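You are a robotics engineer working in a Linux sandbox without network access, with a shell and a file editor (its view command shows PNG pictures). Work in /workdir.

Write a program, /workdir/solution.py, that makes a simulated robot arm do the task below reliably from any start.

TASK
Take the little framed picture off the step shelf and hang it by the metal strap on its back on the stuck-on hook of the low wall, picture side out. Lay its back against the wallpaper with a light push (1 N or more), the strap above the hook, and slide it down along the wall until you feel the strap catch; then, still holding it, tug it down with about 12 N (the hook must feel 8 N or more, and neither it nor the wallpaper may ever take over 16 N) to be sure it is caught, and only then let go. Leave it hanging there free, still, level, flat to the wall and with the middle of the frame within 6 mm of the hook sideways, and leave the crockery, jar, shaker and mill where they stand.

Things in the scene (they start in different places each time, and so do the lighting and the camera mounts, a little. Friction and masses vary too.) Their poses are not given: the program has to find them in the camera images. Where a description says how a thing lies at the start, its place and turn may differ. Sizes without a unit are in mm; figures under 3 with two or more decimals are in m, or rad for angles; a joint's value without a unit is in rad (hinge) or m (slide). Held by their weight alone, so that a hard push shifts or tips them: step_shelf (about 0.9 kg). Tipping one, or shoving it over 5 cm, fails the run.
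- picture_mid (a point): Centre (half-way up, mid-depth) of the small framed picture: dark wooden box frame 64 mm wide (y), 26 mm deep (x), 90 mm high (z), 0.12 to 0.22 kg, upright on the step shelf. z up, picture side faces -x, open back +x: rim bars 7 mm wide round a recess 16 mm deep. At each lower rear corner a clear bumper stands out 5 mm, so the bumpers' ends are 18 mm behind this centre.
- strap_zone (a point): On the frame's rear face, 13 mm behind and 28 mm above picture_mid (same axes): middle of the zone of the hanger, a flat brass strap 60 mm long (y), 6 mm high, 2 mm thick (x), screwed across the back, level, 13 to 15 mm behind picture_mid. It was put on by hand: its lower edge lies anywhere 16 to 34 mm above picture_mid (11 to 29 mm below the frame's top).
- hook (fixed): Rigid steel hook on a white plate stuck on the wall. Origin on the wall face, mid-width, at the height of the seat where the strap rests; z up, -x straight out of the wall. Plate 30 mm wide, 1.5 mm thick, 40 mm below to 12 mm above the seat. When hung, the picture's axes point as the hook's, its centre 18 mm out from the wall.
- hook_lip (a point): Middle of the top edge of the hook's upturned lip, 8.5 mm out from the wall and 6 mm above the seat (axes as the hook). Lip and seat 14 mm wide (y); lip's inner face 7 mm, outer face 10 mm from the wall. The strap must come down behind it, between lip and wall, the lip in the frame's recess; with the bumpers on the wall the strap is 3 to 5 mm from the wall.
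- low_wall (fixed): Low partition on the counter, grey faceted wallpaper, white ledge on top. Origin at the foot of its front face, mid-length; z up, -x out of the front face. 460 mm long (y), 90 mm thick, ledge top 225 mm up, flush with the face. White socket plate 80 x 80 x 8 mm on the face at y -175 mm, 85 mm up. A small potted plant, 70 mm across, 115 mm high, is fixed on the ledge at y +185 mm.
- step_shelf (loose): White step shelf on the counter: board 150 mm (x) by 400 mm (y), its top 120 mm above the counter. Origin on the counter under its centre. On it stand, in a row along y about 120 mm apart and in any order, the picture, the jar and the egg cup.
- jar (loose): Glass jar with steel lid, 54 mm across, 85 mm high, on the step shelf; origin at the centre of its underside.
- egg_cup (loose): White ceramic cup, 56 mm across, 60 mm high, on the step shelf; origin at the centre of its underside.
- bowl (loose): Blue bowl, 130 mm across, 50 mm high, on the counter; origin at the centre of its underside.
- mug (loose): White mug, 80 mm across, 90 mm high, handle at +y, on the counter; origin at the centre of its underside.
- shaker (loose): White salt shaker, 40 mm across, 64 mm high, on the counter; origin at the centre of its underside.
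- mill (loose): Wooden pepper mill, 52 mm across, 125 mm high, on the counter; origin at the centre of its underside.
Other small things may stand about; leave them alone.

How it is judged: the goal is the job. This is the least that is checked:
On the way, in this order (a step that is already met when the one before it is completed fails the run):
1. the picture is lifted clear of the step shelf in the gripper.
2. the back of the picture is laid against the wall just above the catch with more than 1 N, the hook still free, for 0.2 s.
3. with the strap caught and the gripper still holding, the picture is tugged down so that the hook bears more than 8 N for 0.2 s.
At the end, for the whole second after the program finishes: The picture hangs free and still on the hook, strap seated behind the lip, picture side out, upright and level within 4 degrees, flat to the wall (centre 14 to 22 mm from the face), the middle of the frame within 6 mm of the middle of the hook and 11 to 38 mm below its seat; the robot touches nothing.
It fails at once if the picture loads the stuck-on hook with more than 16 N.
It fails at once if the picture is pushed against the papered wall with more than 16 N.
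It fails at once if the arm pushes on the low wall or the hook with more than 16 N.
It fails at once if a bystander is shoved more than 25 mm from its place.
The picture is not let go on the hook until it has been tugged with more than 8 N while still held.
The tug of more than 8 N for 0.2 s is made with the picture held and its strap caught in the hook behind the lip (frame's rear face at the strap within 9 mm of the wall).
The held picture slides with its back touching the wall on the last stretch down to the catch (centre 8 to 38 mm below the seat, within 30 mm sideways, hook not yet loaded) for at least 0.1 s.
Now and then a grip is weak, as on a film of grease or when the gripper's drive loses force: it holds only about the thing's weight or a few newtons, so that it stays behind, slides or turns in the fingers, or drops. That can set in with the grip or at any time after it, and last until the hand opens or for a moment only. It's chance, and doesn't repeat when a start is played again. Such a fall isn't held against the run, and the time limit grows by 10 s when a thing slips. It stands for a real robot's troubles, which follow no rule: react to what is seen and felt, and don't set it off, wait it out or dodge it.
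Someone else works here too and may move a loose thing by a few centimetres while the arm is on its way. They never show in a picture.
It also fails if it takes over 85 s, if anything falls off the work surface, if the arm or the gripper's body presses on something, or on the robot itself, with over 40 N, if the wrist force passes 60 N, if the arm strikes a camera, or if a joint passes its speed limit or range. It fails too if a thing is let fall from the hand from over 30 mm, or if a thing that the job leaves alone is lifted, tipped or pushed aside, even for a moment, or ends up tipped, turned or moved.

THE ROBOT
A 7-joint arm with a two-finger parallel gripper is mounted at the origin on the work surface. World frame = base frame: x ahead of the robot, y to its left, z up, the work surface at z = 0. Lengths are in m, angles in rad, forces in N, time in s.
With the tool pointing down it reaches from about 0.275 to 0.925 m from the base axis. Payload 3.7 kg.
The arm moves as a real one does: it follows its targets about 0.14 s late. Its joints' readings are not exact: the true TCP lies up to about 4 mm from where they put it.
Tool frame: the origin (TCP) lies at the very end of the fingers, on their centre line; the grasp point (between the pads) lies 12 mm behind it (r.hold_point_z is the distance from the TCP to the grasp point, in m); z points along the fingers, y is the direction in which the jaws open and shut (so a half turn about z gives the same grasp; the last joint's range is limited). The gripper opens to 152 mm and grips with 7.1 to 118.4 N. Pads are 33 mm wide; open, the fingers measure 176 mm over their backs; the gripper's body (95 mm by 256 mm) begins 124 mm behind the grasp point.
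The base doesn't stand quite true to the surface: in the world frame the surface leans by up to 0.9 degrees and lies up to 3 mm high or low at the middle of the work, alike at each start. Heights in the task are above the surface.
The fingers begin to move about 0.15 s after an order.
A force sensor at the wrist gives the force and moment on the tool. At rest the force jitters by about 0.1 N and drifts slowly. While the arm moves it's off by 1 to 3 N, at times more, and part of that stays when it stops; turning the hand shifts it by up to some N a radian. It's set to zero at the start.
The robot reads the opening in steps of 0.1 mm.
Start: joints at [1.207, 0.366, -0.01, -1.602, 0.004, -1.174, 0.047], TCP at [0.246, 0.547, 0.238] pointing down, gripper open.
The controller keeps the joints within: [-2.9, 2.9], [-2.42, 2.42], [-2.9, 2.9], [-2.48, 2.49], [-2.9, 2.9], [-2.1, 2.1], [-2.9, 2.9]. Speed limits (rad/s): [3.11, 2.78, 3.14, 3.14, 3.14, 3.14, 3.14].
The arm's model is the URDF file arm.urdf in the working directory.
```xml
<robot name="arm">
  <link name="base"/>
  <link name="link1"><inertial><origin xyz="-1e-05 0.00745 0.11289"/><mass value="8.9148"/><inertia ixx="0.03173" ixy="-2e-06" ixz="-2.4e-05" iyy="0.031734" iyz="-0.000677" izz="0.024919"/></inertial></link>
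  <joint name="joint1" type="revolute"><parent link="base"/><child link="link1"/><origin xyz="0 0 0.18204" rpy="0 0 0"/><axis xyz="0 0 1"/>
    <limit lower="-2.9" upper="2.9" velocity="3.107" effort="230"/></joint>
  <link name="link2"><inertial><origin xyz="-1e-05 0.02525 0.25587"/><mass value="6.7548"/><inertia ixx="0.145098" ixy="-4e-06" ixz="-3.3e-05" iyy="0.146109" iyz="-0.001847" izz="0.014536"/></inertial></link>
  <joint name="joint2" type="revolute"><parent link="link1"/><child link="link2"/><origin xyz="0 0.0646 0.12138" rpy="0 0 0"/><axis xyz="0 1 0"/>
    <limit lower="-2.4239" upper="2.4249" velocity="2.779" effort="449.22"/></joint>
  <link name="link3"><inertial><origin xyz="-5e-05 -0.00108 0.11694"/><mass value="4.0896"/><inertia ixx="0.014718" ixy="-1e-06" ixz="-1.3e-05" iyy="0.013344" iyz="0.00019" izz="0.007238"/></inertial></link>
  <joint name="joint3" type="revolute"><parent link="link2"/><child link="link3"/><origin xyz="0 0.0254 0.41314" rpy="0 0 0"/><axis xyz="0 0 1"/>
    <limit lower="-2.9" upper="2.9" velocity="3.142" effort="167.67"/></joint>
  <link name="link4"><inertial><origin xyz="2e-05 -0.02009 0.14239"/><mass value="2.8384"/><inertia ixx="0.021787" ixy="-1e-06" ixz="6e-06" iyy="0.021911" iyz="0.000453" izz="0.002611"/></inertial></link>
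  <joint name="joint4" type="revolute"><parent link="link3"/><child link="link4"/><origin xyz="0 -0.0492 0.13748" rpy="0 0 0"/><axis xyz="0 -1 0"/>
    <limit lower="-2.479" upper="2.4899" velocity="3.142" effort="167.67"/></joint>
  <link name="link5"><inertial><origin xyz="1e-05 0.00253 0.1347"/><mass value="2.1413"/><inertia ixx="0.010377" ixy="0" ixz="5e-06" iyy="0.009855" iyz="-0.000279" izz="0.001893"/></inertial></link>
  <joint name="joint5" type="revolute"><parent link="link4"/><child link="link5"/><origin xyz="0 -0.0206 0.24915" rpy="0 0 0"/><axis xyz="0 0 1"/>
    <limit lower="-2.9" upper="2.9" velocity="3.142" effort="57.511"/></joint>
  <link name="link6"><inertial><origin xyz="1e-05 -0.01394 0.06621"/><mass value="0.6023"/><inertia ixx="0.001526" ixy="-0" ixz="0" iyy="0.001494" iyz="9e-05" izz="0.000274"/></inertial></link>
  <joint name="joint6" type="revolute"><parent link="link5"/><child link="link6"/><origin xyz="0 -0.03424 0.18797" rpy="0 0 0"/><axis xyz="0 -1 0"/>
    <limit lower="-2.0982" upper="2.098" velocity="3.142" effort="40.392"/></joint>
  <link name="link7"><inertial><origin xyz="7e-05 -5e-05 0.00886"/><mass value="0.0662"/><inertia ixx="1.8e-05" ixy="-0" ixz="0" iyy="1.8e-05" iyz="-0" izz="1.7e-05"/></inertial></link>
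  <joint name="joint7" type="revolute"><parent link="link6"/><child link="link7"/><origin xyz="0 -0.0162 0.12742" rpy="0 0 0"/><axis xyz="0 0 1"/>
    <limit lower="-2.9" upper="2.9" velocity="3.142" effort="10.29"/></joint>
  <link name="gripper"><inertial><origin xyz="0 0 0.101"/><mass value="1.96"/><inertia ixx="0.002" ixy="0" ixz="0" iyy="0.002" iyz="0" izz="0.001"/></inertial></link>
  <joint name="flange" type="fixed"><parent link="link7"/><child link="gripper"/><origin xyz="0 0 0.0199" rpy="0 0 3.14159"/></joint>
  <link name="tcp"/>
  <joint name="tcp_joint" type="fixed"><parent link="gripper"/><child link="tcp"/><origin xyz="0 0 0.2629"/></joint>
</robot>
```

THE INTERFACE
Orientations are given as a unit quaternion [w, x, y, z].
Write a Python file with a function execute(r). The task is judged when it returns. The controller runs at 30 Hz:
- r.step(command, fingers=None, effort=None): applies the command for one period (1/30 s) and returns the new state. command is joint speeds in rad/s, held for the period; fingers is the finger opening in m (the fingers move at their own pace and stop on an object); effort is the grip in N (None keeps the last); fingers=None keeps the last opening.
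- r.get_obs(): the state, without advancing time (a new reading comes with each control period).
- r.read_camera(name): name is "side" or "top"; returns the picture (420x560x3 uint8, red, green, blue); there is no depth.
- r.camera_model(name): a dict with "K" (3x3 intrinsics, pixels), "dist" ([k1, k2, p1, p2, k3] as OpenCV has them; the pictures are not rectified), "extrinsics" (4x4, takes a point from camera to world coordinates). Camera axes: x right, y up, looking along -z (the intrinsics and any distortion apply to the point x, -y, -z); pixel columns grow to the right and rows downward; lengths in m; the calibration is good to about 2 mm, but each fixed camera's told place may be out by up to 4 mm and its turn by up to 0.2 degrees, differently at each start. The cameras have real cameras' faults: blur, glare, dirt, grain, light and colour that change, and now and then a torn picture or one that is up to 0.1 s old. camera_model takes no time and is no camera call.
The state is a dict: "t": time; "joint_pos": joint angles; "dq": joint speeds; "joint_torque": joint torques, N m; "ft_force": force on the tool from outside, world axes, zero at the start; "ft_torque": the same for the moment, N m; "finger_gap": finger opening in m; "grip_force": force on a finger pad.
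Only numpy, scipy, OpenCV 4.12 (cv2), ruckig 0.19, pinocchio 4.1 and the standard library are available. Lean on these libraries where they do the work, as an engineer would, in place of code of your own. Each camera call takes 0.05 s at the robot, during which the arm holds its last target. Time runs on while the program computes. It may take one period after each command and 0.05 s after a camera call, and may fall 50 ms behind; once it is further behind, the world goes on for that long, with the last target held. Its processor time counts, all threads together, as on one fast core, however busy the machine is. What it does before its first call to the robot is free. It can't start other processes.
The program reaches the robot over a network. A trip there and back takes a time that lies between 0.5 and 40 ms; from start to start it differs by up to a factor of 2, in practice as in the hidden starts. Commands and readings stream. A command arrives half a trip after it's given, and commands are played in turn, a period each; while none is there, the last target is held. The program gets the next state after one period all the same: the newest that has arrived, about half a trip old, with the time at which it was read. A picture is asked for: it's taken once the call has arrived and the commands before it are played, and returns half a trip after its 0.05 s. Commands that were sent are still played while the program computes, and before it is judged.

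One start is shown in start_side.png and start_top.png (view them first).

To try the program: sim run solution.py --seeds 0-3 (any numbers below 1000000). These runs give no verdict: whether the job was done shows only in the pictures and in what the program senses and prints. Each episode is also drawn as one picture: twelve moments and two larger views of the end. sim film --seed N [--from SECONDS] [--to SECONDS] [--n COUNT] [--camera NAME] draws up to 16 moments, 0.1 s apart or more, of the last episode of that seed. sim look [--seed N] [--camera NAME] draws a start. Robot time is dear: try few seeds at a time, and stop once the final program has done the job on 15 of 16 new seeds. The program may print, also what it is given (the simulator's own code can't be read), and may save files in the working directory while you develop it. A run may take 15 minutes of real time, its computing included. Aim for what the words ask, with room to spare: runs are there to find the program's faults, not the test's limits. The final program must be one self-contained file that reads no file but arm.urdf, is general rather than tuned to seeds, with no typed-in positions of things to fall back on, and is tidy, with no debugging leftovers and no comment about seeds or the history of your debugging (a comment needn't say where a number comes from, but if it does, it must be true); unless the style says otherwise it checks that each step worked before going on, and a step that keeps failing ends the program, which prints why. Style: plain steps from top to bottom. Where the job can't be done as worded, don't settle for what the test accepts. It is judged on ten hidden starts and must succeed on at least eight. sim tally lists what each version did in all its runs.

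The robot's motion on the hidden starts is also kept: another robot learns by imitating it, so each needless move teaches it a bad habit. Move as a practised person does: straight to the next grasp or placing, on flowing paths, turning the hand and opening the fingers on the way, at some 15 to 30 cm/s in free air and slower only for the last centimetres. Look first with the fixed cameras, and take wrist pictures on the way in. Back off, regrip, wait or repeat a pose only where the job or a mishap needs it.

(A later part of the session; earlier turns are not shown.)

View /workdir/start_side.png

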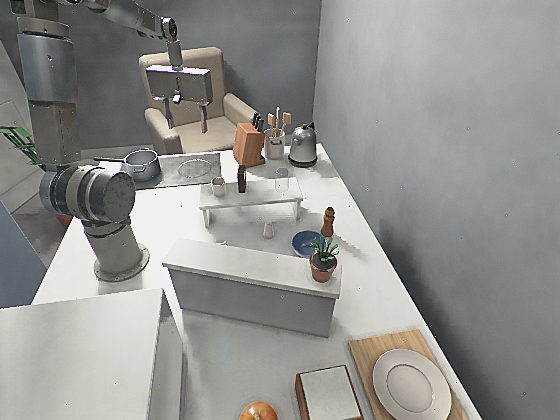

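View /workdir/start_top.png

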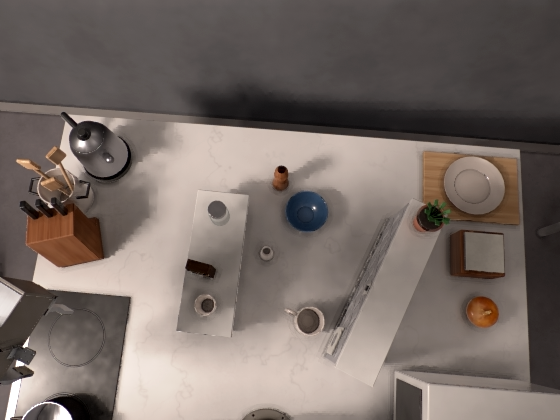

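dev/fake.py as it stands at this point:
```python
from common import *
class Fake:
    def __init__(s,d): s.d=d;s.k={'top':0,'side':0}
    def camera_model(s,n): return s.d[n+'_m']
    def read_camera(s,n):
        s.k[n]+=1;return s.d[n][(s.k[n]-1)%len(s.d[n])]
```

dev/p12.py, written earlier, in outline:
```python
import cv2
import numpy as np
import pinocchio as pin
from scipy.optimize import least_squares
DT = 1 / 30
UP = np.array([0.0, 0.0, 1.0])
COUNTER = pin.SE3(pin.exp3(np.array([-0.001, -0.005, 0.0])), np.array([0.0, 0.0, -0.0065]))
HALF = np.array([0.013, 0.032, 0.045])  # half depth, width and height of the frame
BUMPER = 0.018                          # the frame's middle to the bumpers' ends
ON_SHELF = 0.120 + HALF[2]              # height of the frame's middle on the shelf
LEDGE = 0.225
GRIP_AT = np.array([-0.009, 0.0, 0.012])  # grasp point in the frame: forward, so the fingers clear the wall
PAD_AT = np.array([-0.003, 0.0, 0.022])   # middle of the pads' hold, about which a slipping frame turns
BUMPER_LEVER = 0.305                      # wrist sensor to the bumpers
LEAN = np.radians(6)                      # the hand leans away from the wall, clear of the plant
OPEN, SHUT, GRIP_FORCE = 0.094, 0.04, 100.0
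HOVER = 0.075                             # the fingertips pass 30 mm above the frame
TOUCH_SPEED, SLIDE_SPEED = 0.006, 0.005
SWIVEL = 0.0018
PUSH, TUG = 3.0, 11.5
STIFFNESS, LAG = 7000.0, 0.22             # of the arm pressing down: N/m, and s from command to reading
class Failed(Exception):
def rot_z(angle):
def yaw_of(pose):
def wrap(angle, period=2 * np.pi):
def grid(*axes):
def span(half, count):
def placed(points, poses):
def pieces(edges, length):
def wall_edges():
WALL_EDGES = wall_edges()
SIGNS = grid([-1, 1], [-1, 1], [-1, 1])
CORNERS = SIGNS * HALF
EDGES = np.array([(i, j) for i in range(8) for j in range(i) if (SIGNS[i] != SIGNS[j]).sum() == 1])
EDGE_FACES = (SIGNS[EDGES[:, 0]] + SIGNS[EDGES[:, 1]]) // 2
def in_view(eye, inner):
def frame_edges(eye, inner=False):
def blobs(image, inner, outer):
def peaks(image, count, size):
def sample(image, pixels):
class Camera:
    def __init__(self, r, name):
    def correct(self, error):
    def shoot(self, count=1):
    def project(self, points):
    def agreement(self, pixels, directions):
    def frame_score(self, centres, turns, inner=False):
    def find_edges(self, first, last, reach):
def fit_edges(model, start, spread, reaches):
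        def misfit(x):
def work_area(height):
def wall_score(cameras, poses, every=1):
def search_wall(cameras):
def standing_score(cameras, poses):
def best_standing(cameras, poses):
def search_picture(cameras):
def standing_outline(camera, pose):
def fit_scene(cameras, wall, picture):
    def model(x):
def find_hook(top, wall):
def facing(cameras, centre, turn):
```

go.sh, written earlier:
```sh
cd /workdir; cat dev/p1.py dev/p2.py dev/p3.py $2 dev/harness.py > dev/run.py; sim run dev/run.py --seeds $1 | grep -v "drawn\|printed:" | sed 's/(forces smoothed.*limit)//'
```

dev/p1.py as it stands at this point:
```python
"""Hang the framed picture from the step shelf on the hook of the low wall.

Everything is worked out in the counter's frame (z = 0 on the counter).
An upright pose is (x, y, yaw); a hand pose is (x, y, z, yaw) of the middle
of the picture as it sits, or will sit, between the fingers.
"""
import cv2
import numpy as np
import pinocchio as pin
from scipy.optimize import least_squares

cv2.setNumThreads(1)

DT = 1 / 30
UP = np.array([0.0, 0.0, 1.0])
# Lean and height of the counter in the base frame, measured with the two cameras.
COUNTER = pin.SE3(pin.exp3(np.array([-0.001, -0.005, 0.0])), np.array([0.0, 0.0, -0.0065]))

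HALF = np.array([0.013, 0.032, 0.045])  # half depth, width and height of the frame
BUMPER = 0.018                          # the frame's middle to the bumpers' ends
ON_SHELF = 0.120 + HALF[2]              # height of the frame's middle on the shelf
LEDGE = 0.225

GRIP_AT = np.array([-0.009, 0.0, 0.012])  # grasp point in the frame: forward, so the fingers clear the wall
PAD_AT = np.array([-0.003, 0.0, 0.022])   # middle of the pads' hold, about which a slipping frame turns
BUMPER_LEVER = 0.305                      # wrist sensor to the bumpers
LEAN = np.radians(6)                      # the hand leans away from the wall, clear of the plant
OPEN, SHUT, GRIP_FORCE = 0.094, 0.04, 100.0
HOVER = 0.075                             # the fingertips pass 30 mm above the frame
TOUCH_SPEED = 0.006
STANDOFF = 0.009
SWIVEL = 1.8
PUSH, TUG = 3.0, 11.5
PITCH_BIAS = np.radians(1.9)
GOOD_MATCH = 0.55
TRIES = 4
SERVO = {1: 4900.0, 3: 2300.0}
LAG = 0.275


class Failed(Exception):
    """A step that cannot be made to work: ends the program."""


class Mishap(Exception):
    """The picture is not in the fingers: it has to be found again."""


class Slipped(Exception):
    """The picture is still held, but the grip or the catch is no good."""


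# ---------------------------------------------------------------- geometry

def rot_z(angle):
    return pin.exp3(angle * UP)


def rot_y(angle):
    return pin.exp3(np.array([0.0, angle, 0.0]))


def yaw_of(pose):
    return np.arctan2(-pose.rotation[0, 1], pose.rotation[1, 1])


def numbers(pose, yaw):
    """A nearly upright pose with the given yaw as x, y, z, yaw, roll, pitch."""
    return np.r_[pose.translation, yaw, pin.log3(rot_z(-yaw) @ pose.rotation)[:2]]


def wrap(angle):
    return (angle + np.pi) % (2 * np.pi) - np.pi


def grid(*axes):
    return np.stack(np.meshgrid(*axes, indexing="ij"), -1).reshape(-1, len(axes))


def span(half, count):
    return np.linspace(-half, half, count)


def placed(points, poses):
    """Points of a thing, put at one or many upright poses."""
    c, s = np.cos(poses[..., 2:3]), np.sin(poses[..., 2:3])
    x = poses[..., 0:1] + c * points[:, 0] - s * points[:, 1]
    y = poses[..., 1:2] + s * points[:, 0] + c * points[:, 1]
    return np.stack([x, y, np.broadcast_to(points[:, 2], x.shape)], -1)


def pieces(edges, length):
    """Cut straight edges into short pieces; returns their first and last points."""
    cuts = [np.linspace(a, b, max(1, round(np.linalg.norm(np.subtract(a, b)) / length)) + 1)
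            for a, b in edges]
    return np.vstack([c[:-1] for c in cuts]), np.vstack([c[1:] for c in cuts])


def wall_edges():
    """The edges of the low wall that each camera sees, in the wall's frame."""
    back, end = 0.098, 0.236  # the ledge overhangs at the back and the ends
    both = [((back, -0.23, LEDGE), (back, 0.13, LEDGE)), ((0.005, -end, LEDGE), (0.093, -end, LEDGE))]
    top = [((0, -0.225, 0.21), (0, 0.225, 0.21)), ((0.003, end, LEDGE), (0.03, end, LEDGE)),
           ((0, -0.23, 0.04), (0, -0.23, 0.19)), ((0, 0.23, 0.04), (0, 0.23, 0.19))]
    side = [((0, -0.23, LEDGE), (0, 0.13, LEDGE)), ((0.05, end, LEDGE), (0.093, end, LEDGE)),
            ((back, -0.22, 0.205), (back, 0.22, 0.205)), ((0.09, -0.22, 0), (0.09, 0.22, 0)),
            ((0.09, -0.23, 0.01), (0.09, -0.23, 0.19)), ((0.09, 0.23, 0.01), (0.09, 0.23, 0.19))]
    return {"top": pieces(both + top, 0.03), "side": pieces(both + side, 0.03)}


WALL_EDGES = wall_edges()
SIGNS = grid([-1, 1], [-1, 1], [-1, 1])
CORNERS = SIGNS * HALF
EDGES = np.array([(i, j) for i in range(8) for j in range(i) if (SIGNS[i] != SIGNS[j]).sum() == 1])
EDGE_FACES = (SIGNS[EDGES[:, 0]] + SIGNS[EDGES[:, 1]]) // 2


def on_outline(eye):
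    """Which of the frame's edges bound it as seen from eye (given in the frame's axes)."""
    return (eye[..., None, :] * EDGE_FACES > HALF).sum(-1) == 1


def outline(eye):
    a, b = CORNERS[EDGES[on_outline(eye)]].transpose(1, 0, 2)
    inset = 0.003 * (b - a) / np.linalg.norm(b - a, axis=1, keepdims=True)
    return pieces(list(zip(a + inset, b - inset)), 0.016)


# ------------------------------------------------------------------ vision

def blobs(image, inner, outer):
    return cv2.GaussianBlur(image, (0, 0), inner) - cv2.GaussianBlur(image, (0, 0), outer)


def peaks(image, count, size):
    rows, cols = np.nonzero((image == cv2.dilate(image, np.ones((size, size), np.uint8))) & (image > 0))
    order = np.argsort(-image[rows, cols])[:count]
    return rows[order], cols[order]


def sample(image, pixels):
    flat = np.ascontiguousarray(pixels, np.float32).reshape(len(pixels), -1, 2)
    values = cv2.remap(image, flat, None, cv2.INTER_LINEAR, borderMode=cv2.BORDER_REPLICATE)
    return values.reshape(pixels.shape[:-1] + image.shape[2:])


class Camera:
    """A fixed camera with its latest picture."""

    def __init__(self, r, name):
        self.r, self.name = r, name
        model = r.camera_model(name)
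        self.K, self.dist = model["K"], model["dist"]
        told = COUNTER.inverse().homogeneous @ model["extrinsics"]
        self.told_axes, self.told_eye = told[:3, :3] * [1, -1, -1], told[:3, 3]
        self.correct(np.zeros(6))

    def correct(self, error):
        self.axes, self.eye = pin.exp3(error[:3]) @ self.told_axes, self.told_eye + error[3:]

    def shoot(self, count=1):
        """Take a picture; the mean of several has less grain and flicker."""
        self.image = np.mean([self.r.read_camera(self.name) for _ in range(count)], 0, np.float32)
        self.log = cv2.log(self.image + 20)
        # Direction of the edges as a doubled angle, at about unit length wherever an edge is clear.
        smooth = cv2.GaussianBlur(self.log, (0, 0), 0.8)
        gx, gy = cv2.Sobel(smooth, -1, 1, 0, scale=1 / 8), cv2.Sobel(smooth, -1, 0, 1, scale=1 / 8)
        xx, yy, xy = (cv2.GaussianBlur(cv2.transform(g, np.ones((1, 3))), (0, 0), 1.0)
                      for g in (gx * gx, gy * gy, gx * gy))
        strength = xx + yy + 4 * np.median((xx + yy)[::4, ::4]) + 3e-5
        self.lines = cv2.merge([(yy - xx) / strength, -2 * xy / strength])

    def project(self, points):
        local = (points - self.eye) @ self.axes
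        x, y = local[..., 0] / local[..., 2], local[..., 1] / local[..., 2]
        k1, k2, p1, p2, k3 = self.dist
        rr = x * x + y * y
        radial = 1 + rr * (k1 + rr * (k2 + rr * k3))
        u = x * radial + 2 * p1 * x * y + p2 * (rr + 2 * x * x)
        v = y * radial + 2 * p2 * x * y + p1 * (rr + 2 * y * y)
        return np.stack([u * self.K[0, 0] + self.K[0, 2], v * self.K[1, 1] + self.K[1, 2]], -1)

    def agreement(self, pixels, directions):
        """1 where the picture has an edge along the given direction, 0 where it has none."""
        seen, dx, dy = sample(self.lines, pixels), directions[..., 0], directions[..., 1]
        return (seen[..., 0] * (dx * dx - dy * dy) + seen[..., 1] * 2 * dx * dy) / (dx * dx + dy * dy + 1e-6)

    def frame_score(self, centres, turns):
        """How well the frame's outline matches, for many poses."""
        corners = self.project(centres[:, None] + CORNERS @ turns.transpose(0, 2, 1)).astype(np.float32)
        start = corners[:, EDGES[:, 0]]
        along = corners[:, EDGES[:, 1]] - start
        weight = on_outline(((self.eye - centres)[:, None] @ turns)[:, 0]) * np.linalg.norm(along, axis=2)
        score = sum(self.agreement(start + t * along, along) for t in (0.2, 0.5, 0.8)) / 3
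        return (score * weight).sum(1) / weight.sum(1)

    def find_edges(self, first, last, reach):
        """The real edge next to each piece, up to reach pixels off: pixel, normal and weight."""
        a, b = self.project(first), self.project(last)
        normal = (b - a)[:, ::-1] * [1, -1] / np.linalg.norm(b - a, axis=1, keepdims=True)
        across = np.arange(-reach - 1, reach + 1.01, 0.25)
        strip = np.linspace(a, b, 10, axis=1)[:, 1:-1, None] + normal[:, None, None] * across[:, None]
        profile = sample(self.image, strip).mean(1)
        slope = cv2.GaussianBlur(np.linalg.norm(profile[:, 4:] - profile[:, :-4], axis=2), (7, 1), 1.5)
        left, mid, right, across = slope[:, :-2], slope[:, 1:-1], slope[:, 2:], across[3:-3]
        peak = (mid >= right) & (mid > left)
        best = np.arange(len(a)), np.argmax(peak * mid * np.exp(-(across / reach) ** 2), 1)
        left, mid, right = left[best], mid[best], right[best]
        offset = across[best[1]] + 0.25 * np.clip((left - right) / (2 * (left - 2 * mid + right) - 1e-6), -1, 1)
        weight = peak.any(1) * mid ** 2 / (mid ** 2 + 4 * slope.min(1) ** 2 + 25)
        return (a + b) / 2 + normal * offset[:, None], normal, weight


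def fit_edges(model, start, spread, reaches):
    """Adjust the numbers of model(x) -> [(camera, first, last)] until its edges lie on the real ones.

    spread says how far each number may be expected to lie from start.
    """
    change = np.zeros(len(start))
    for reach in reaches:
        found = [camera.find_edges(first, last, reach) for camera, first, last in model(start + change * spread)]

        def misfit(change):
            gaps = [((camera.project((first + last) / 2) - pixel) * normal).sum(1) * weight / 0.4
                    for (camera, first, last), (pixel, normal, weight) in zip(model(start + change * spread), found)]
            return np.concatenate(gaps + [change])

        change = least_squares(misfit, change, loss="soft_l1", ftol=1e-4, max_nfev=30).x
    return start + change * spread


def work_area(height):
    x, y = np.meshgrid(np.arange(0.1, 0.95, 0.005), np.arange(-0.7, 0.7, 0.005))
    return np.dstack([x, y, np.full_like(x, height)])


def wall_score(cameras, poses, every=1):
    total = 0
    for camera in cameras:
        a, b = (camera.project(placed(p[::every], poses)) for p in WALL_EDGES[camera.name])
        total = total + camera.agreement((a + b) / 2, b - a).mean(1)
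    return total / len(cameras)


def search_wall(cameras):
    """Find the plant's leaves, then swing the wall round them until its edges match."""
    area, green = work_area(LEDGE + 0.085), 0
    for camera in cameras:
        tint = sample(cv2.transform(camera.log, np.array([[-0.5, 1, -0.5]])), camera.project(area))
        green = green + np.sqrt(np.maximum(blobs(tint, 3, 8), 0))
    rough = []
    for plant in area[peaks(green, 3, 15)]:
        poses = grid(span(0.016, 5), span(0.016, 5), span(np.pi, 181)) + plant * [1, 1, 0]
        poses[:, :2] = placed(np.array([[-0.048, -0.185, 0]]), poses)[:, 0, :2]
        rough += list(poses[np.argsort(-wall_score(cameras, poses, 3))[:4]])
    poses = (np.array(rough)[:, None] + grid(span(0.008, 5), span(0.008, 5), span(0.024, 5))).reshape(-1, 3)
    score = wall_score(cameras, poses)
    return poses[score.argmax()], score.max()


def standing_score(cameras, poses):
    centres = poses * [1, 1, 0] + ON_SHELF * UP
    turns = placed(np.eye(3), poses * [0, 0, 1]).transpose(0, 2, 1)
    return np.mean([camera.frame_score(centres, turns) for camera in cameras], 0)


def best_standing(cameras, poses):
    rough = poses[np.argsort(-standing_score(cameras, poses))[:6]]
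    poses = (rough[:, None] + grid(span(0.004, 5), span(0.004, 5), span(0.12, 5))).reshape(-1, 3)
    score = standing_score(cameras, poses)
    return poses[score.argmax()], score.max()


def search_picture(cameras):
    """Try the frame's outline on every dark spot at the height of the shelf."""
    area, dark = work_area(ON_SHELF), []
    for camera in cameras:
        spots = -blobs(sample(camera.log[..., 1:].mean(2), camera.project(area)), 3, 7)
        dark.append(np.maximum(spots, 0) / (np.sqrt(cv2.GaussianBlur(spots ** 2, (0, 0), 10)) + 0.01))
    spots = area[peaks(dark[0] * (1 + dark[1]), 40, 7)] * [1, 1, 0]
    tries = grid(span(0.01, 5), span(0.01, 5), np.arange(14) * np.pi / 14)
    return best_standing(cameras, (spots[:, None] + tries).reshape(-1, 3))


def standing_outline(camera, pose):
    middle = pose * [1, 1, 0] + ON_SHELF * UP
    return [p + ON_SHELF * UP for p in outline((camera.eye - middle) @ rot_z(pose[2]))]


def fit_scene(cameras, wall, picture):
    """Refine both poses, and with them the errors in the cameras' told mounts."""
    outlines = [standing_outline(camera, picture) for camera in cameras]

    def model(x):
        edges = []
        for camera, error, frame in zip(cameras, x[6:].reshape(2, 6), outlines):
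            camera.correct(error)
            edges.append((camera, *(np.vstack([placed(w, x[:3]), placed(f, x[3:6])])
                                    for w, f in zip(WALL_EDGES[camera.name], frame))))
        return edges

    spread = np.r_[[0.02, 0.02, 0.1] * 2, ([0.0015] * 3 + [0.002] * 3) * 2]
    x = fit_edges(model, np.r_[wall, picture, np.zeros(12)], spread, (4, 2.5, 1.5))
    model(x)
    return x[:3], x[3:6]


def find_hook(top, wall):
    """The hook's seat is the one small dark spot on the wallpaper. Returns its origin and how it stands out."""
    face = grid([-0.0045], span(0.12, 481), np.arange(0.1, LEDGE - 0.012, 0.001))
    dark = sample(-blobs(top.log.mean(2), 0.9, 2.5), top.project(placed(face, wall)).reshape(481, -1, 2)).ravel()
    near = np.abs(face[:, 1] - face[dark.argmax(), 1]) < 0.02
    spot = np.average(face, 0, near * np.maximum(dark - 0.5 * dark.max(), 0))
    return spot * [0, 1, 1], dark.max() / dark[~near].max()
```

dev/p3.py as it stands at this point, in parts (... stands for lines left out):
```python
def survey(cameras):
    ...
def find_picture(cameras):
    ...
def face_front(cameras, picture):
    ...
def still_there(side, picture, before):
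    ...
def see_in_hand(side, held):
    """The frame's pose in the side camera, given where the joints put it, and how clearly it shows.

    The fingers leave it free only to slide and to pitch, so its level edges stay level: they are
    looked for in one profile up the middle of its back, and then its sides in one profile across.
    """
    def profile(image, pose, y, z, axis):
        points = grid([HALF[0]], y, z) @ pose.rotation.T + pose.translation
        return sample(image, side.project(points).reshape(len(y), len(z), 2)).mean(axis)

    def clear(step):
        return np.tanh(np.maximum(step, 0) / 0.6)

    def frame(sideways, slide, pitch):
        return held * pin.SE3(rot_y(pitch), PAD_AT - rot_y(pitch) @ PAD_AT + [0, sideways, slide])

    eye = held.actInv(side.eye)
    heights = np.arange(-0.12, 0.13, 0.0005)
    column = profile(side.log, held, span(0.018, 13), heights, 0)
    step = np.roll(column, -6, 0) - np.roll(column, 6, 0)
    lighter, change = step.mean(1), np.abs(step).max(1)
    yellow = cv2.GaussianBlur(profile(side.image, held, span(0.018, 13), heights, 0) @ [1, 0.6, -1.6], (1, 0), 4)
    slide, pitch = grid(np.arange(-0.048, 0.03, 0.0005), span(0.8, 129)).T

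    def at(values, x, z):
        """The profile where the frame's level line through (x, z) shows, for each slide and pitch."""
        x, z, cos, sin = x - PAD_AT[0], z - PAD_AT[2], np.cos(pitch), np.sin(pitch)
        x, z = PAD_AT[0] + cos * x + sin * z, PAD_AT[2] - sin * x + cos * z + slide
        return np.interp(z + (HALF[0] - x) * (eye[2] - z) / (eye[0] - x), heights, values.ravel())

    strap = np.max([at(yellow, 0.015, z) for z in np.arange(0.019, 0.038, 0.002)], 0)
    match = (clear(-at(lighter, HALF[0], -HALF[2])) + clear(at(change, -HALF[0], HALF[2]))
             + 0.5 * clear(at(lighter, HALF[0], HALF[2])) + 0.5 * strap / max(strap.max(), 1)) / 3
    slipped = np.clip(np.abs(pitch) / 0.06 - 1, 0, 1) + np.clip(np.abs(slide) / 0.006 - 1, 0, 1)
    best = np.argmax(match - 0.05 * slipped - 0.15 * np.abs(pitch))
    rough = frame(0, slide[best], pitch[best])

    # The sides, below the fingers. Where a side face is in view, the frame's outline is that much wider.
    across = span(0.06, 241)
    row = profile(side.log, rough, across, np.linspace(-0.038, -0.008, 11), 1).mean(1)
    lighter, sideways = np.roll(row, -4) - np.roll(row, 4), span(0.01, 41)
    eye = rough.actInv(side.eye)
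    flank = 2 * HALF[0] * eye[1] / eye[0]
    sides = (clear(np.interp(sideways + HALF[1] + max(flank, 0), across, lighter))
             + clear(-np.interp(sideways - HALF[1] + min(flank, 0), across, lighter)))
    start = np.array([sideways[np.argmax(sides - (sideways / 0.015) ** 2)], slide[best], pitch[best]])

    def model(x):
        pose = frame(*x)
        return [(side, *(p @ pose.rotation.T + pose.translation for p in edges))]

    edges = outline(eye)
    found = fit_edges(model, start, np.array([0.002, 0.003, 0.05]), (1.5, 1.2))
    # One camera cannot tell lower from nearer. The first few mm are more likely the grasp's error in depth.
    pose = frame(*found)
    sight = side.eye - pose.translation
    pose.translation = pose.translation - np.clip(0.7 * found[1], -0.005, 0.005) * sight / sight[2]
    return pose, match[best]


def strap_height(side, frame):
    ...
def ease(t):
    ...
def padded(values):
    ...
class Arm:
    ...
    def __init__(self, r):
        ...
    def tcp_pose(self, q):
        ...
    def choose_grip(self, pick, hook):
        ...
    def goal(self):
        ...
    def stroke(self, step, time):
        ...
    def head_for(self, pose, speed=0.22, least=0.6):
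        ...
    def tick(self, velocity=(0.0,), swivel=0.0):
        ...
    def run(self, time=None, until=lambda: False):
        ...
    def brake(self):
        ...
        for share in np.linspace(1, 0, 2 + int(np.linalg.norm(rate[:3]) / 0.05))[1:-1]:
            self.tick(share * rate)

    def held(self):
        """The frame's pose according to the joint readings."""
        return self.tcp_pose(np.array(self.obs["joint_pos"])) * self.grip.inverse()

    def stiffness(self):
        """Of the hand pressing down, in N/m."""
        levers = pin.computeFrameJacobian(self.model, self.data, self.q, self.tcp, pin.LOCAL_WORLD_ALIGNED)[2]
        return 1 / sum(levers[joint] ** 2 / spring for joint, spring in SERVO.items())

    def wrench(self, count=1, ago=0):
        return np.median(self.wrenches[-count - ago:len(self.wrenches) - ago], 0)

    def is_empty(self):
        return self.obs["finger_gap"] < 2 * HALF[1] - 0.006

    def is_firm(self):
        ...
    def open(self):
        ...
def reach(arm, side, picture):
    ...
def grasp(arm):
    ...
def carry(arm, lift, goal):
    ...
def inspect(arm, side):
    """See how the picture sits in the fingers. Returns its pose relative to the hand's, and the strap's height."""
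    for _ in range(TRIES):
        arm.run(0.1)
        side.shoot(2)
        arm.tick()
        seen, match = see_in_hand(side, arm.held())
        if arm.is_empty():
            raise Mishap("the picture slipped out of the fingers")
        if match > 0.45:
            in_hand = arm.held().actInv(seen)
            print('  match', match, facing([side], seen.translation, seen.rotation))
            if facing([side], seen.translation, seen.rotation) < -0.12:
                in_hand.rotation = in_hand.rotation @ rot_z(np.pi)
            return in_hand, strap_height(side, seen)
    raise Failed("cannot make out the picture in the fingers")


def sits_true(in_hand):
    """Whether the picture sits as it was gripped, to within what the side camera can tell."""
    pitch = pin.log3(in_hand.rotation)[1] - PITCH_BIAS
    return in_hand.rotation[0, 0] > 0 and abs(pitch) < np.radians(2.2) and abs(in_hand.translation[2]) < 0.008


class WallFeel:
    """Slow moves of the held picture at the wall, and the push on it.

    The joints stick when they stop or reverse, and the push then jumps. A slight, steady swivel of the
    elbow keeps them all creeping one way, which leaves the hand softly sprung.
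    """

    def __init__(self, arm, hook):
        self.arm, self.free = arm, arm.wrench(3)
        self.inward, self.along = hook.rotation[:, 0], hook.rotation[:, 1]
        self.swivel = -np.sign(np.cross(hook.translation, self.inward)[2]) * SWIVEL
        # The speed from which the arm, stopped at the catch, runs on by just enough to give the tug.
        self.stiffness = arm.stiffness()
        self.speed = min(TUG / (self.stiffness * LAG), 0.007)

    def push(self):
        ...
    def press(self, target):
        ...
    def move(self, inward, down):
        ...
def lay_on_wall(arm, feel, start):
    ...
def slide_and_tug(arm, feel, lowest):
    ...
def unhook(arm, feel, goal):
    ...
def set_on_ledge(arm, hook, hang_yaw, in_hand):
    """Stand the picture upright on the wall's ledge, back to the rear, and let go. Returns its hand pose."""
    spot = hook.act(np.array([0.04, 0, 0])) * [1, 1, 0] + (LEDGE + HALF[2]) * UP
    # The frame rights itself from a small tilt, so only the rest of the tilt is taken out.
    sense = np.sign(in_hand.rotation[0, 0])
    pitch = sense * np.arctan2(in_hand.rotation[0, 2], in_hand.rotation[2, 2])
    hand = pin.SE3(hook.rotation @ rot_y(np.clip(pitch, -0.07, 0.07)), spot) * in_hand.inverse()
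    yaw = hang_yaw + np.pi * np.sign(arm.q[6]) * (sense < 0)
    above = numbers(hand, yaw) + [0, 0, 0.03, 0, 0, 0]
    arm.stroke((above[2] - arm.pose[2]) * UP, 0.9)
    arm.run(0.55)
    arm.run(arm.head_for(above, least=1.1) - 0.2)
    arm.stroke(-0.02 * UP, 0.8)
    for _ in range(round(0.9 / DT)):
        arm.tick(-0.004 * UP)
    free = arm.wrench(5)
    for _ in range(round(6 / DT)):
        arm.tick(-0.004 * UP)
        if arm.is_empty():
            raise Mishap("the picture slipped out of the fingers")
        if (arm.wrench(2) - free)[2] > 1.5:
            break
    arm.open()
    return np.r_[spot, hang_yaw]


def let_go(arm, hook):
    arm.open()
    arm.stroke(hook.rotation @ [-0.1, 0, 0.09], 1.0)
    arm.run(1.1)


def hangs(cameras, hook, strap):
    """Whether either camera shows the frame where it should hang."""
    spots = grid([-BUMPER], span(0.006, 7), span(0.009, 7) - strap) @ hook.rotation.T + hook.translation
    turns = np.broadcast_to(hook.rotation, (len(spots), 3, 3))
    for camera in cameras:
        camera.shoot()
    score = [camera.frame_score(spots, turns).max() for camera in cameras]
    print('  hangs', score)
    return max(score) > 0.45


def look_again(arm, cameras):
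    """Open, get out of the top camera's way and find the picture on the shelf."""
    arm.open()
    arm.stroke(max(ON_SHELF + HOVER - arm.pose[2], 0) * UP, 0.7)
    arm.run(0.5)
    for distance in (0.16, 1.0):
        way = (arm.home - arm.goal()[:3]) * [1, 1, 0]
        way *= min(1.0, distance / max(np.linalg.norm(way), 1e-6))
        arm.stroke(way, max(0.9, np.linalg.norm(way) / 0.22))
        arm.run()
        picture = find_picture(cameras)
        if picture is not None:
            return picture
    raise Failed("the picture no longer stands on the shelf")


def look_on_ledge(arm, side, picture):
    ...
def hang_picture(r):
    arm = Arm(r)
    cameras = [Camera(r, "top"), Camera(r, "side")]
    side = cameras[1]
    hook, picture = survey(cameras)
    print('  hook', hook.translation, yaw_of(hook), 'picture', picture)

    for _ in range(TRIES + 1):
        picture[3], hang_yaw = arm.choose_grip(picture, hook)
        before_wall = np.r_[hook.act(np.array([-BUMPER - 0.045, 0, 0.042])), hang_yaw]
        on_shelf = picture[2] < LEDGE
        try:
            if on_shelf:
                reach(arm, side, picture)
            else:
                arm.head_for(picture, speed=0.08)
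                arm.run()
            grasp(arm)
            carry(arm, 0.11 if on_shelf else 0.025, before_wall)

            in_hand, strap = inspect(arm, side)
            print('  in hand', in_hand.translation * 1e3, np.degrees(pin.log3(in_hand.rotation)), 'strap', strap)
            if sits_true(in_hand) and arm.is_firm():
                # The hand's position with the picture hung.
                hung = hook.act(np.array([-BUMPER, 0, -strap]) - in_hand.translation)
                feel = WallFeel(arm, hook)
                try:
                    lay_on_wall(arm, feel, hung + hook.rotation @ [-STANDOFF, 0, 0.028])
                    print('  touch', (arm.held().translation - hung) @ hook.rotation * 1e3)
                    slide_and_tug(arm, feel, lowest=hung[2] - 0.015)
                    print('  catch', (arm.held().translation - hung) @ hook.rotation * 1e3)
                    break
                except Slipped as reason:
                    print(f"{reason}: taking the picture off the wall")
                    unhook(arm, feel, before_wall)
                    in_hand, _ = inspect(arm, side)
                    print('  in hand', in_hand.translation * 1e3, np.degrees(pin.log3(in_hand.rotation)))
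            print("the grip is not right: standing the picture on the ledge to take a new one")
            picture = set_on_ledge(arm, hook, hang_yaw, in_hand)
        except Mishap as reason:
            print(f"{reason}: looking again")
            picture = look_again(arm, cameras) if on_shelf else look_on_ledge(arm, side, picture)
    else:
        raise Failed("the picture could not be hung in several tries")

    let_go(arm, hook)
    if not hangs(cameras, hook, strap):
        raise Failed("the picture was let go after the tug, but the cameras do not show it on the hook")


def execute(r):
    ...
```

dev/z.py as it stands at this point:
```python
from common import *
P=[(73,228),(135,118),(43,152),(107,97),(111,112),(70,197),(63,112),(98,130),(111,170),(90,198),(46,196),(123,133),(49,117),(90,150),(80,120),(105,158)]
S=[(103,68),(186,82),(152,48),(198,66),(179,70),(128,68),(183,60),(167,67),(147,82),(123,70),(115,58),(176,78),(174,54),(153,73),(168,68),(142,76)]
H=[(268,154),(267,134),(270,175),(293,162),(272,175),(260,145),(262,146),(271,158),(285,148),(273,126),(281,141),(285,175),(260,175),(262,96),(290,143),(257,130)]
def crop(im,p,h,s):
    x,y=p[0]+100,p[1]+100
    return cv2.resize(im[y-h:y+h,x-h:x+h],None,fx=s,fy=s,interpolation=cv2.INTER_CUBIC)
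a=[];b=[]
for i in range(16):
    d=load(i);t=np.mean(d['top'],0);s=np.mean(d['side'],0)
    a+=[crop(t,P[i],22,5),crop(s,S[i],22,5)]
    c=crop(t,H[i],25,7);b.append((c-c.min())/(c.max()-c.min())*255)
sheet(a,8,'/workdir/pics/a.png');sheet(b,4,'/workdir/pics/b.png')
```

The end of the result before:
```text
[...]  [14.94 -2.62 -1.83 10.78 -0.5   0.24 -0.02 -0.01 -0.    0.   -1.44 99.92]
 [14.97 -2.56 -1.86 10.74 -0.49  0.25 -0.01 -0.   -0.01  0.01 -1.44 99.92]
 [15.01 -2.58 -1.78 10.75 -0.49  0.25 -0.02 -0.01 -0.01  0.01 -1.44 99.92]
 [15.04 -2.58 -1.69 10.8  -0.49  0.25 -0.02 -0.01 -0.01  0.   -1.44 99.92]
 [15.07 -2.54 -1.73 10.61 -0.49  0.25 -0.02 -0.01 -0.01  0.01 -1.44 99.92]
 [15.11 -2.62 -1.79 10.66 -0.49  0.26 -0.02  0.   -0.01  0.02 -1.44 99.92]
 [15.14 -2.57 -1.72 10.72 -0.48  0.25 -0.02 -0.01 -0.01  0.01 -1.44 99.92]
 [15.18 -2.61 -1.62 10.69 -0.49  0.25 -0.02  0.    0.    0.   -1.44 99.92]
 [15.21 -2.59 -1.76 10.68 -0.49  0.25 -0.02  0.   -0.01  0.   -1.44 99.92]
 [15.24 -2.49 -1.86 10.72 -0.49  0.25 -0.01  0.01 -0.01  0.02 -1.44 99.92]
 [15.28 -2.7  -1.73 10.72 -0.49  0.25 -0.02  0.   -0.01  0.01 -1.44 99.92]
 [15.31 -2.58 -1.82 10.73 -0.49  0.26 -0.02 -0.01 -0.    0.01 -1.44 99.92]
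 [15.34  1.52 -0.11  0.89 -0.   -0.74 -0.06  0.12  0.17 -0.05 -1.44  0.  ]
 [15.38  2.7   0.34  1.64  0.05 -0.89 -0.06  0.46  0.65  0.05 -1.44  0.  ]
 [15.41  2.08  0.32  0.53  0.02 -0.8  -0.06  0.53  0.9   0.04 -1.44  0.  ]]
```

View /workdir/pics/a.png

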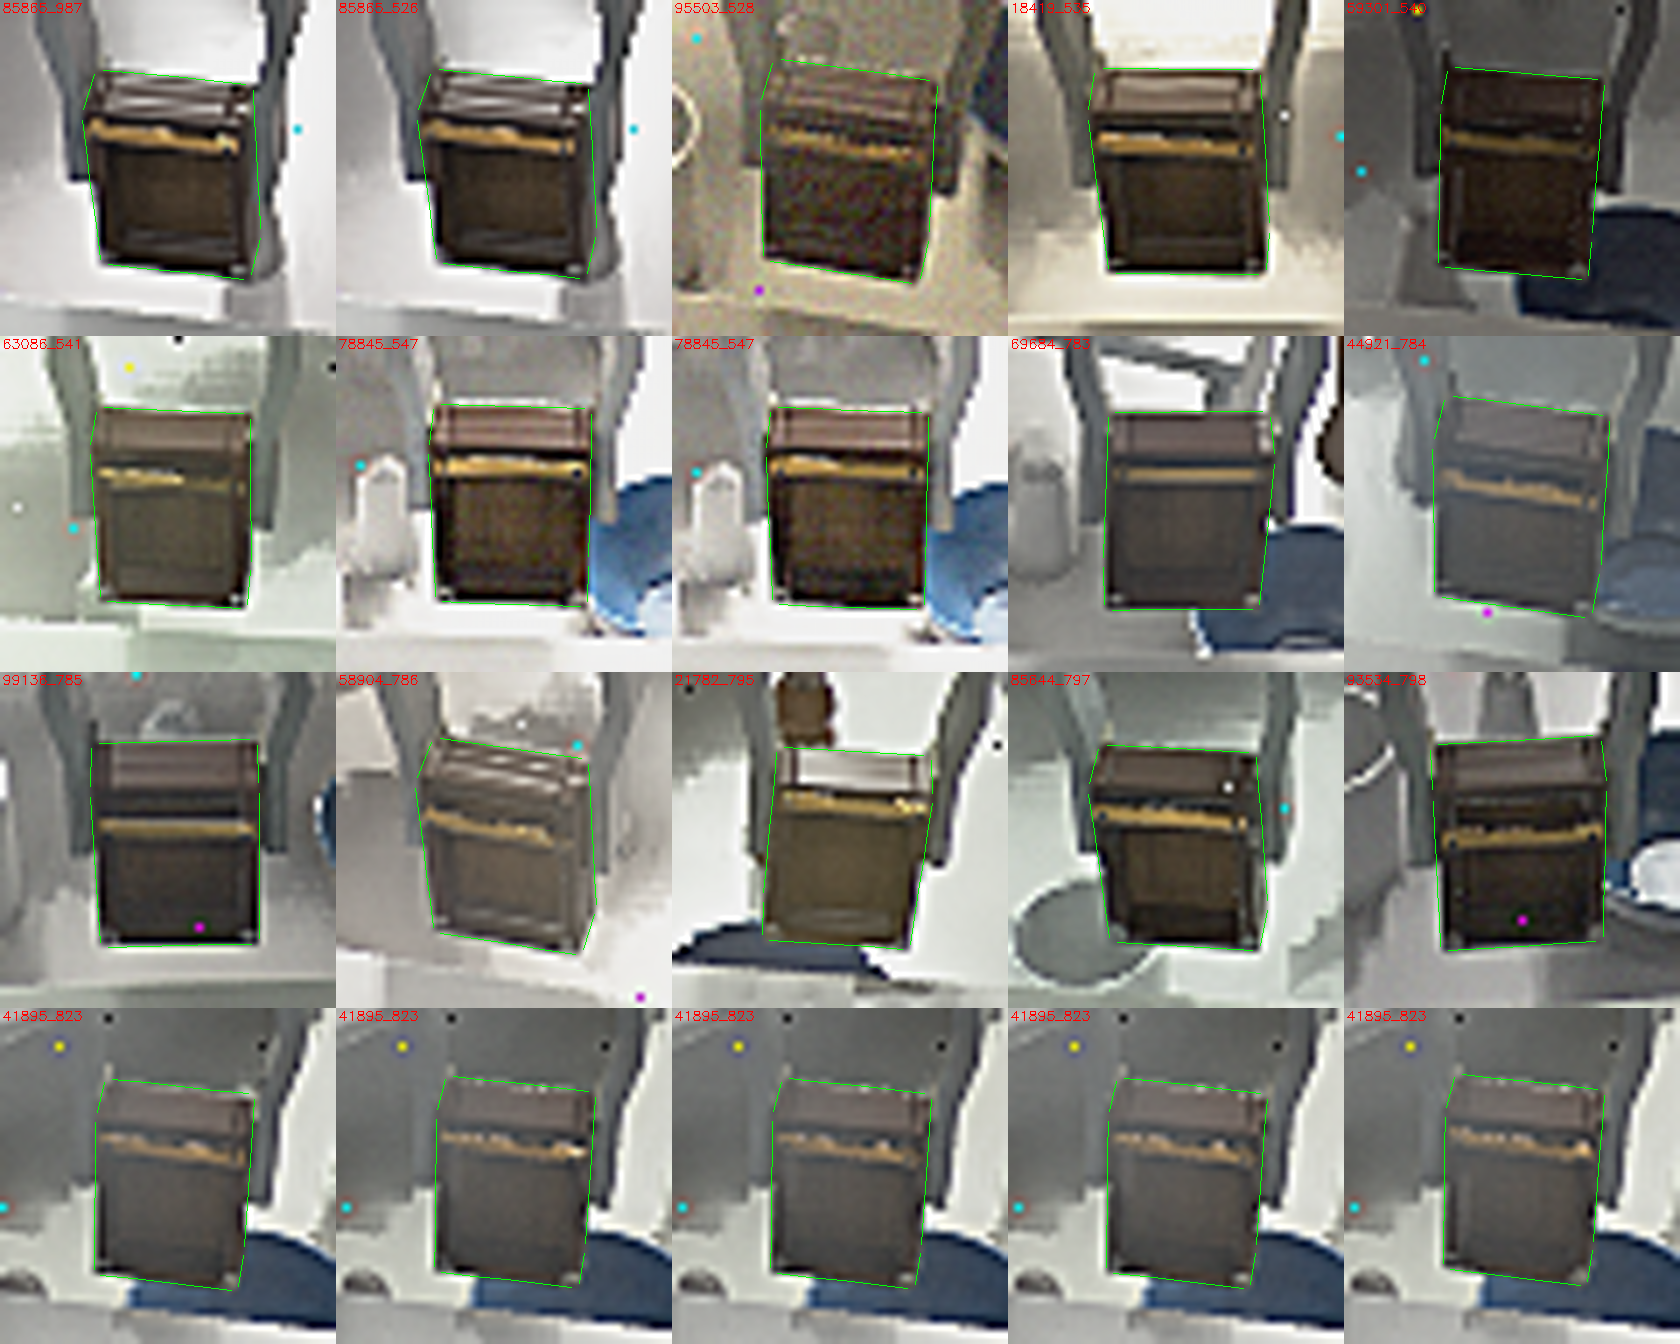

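```bash
cd /workdir/dev; python - <<'E'
s=open('p1.py').read()
s=s.replace("PUSH, TUG = 3.0, 11.5","PUSH, TUG = 3.0, 11.2").replace("np.radians(1.9)","np.radians(1.0)").replace("SERVO = {1: 4900.0, 3: 2300.0}\n","STIFFNESS = 4600.0\n").replace("OPEN, SHUT, GRIP_FORCE = 0.094","OPEN, SHUT, GRIP_FORCE = 0.09")
open('p1.py','w').write(s)
s=open('p3.py').read()
a=s.index('    def stiffness');b=s.index('    def wrench');s=s[:a]+s[b:]
s=s.replace("self.stiffness = arm.stiffness()","self.stiffness = STIFFNESS / np.linalg.norm(hook.translation[:2])").replace("min(TUG / (self.stiffness * LAG), 0.007)","TUG / (self.stiffness * LAG)")
s=s.replace("clear(-at(lighter, HALF[0], -HALF[2]))","clear(at(change - lighter, HALF[0], -HALF[2]) / 2)").replace("if match > 0.45:","if match > 0.35:")
a=s.index('def sits_true');b=s.index('class WallFeel')
s=s[:a]+'''def sits_true(in_hand, earlier):
    """Whether the picture sits as it was gripped, to within what the side camera can tell.

    If a new grip shows the same small offsets as the earlier one, they are the camera's and no slip.
    """
    def near(slide, pitch, slack):
        return abs(in_hand.translation[2] - slide) < 0.007 * slack and abs(pitch_of(in_hand) - pitch) < 0.055 * slack

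    same = earlier is not None and near(earlier.translation[2], pitch_of(earlier), 0.4) and near(0, PITCH_BIAS, 2)
    return in_hand.rotation[0, 0] > 0 and (near(0, PITCH_BIAS, 1) or same)


'''+s[b:]
s=s.replace('''    sense = np.sign(in_hand.rotation[0, 0])
    pitch = sense * np.arctan2(in_hand.rotation[0, 2], in_hand.rotation[2, 2])
    hand = pin.SE3(hook.rotation @ rot_y(np.clip(pitch, -0.07, 0.07)), spot)''','''    sense = np.sign(in_hand.rotation[0, 0])
    hand = pin.SE3(hook.rotation @ rot_y(sense * np.clip(pitch_of(in_hand), -0.07, 0.07)), spot)''')
s=s.replace('''            in_hand, strap = inspect(arm, side)
''','''            earlier, (in_hand, strap) = in_hand, inspect(arm, side)
''').replace("sits_true(in_hand) and","sits_true(in_hand, earlier) and").replace("    for _ in range(TRIES + 1):","    in_hand = None\n    for _ in range(TRIES + 1):")
a=s.index('def let_go');b=s.index('def look_again')
s=s[:a]+'''def let_go(arm, hook):
    arm.open()
    arm.stroke(hook.rotation @ [-0.12, 0, 0.07], 1.0)
    arm.run(1.1)


def hangs(top, side, hook, strap):
    """Whether the top camera shows the frame on the hook, or the side camera its top edge over the ledge."""
    spots = grid([-BUMPER], span(0.006, 7), span(0.006, 7) - strap) @ hook.rotation.T + hook.translation
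    top.shoot()
    score = top.frame_score(spots, np.broadcast_to(hook.rotation, (len(spots), 3, 3))).max()
    side.shoot()
    edge = side.project(spots[:, None] + grid([-HALF[0]], span(0.026, 9), [HALF[2]]) @ hook.rotation.T)
    print('  hangs', score, side.agreement(edge, edge[:, -1:] - edge[:, :1]).mean(1).max())
    return score > 0.45 or side.agreement(edge, edge[:, -1:] - edge[:, :1]).mean(1).max() > 0.7


'''+s[b:]
s=s.replace("hangs(cameras, hook","hangs(*cameras, hook")
open('p3.py','w').write(s)
s=open('p1.py').read()
s=s.replace('def numbers(','''def pitch_of(pose):
    return np.arctan2(pose.rotation[0, 2], pose.rotation[2, 2])


def numbers(''')
open('p1.py','w').write(s)
E
python hand.py; cat p1.py p2.py > p12.py; python - <<'E'
from fake import *
from p12 import *
ims=[]
for i in(14,12):
  r=Fake(load(i));C=[Camera(r,n) for n in('top','side')]
  for c,(x0,y0) in zip(C,((10,130),(200,70))):
    c.shoot(3);im=cv2.resize(c.image[y0:y0+160,x0:x0+160],None,fx=3,fy=3).astype(np.uint8)
    for z,col in((0,(0,255,0)),(.22,(255,0,0))):
      for P in grid([.45,.5,.55,.6],[.45,.5,.55],[z]):cv2.circle(im,((c.project(P)-[x0,y0])*3).astype(int),2,col,-1)
    ims.append(im)
sheet(ims,4,'/workdir/pics/b.png')
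E
cat > f_unhook.py <<'E'

_st=slide_and_tug;_n=[0]
def slide_and_tug(arm,feel,lowest):
    _st(arm,feel,lowest);_n[0]+=1
    if _n[0]==1:raise Slipped('INJECTED')
E
cat > f_flip.py <<'E'

_ff=face_front
def face_front(c,p):return _ff(c,p)+[0,0,0,np.pi]
E
cat > f_weak.py <<'E'

_lw=lay_on_wall;_n=[0]
def lay_on_wall(arm,feel,start):
    _n[0]+=1
    if _n[0]==1:
        st=arm.r.step;arm.r.step=lambda c,f,e:st(c,f,7.1 if arm.fingers==SHUT and _n[0]==1 and not _n[1:] else (_n.append(0) or e))
    _lw(arm,feel,start)
E
bash go.sh 1 dev/f_unhook.py; bash go.sh 15 dev/f_flip.py; bash go.sh 9 dev/f_weak.py
```

View /workdir/pics/b.png

```text
89260_982 187 [-0.2  -0.53 -0.19] 1.3 0.83 0.031 0.3
95503_987 231 [ 4.17 -2.62 -2.57] 1.3 0.72 0.029 0.23
85865_987 200 [-2.96  2.42  0.88] 2.0 0.91 0.034 0.3
85865_526 198 [-2.93  2.14  0.83] 2.2 0.92 0.034 0.3
95503_528 229 [ 3.74 -2.8  -1.96] 1.1 0.75 0.028 0.3
18419_535 196 [-0.56 -0.23 -0.27] 2.5 0.97 0.029 0.3
59301_540 196 [-0.2  -0.14 -0.16] 1.2 0.8 0.028 0.3
63086_541 187 [-0.16 -3.14 -0.35] 2.1 0.87 0.03 -0.03
78845_547 330 [ 2.58 -2.   -1.57] 2.6 0.91 0.034 0.21
78845_547 577 [ 0.14 -1.54 -0.56] 2.6 0.88 0.034 0.19
69684_783 180 [ 0.46 -0.16 -0.8 ] 2.9 0.85 0.034 0.17
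44921_784 188 [ 1.41 -2.45 -0.94] 1.2 0.64 0.024 0.24
99136_785 223 [ 4.58 -1.79 -2.15] 0.1 0.8 0.023 0.22
58904_786 231 [ 2.94 -2.4  -1.72] 1.7 0.74 0.024 0.3
21782_795 186 [ 1.75 -1.71 -0.97] 1.6 0.67 0.034 0.3
85644_797 200 [-0.38 -3.01 -0.16] 1.5 0.87 0.03 0.3
93534_798 200 [-2.47 -3.46  0.64] 2.2 0.83 0.019 0.3
41895_823 180 [ 0.64 -1.96 -0.09] -0.8 0.59 0.029 0.04
41895_823 417 [-0.63 -2.47  0.48] -1.2 0.58 0.029 0.08
41895_823 668 [ 0.06 -2.42  0.08] -0.5 0.58 0.03 0.08
41895_823 912 [ 0.12 -2.54  0.08] -0.6 0.57 0.03 0.08
41895_823 1144 [-1.59 -2.33  0.8 ] -0.9 0.6 0.03 0.06
seed 1: ran (35.01 s, 0.17 s of it while the program computed)
  peaks : {'wrist_N': 13.6, 'joint_speed': 0.49}
      hook [ 0.559 -0.245  0.198] -1.7057436216264272 picture [ 0.632  0.114  0.165 -0.049]
      match 0.8239705783002343 0.3
      in hand [ 0.545 -1.094 -0.451] [0.   1.11 0.  ] strap 0.031000000000000017
      touch [ 1.053  0.553 19.677]
      tug [ 0.1  0.   0.  -0.1  4.9  6.9  8.1  9.4 10.2 10.5 10.8 11.  11.1 11.  11.  11.2 11.1 11.2 11.3 11.1] [-4.787 -1.769 12.056] advance 0.00013497109300387978
    INJECTED: taking the picture off the wall
      match 0.8227542775331784 0.3
      in hand [ 0.565 -1.597 -0.387] [-0.     0.753 -0.   ]
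    the grip is not right: standing the picture on the ledge to take a new one
      match 0.8179841892770884 0.3
      in hand [-0.91  -1.516  0.097] [0.    1.337 0.   ] strap 0.031000000000000017
      touch [-0.186  0.574 20.758]
      tug [ 0.1 -0.2  0.2  0.   5.5  7.1  8.4  9.8 10.5 10.6 10.9 11.  11.1 11.  11.2 11.2 11.  11.2 11.2 11.2] [-4.869 -2.406 11.966] advance 0.00015019403005756725
      catch [-0.036  0.628 -0.856]
      hangs 0.81563723 0.8971643235083787
    the picture hangs on the hook
    WEAK [ 4.625 22.492] 2 0.13172055361792445
    log 89260_982
1 run
seed 15: ran (24.94 s, 0.19 s of it while the program computed)
  peaks : {'wrist_N': 10.5, 'joint_speed': 0.76}
      hook [ 0.577 -0.202  0.194] -1.958162945431941 picture [0.491 0.206 0.165 8.491]
      match 0.4644998173864064 -0.3
      in hand [-2.47  -2.914  1.045] [   0.738    0.    -179.998] strap 0.031000000000000017
    the grip is not right: standing the picture on the ledge to take a new one
      match 0.6126747419899045 0.057031537592411044
      in hand [-2.056 -2.273  0.935] [-0.    -0.711  0.   ] strap 0.030000000000000016
      touch [ 2.284  0.497 17.904]
      tug [ 0.  -0.2 -0.   3.5  6.3  7.2  8.5  9.3  9.9 10.1 10.1 10.4 10.4 10.4 10.4 10.4 10.4 10.3 10.4 10.3] [-4.158 -2.242 11.368] advance 0.00010079471540357759
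      catch [2.385 0.59  5.971]
      hangs 0.89984906 0.7613664726753787
    the picture hangs on the hook
    WEAK [ 3.833 17.975] 5 14.120900630950928
    log 41895_3
1 run
seed 9: stopped at 14.47 s: the program stopped with an error, or used up its computing time (14.47 s, 0.17 s of it while the program computed)
  peaks : {'wrist_N': 11.87, 'joint_speed': 0.38}
    Traceback (most recent call last):
      File "/workdir/dev/run.py", line 915, in execute
        pickle.dump(p.__dict__,open('/workdir/runs/%s.pkl'%key,'wb'));print('log',key)
        ~~~~~~~~~~~^^^^^^^^^^^^^^^^^^^^^^^^^^^^^^^^^^^^^^^^^^^^^^^^^^
    AttributeError: Can't get local object 'lay_on_wall.<locals>.<lambda>'
      hook [ 0.586 -0.27   0.197] -1.7528901305713829 picture [0.419 0.238 0.165 4.85 ]
      match 0.8462575108372662 0.17100453302264212
      in hand [ 0.471 -0.197 -0.811] [-0.     2.959  0.   ] strap 0.034000000000000016
      touch [ 2.324  0.528 17.971]
      tug [-0.1  0.  -0.   0.7  6.   7.4  8.9 10.3 10.6 11.2 11.  11.2 11.4 11.3 11.3 11.5 11.5 11.4 11.4 11.4] [-4.914 -2.073 12.356] advance 0.0011860911630554158
      catch [3.51  0.494 2.784]
      hangs 0.76683843 0.852523868776653
    the picture hangs on the hook
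    WEAK [ 3.517 12.908] 184 7.100297436118126
1 run
```

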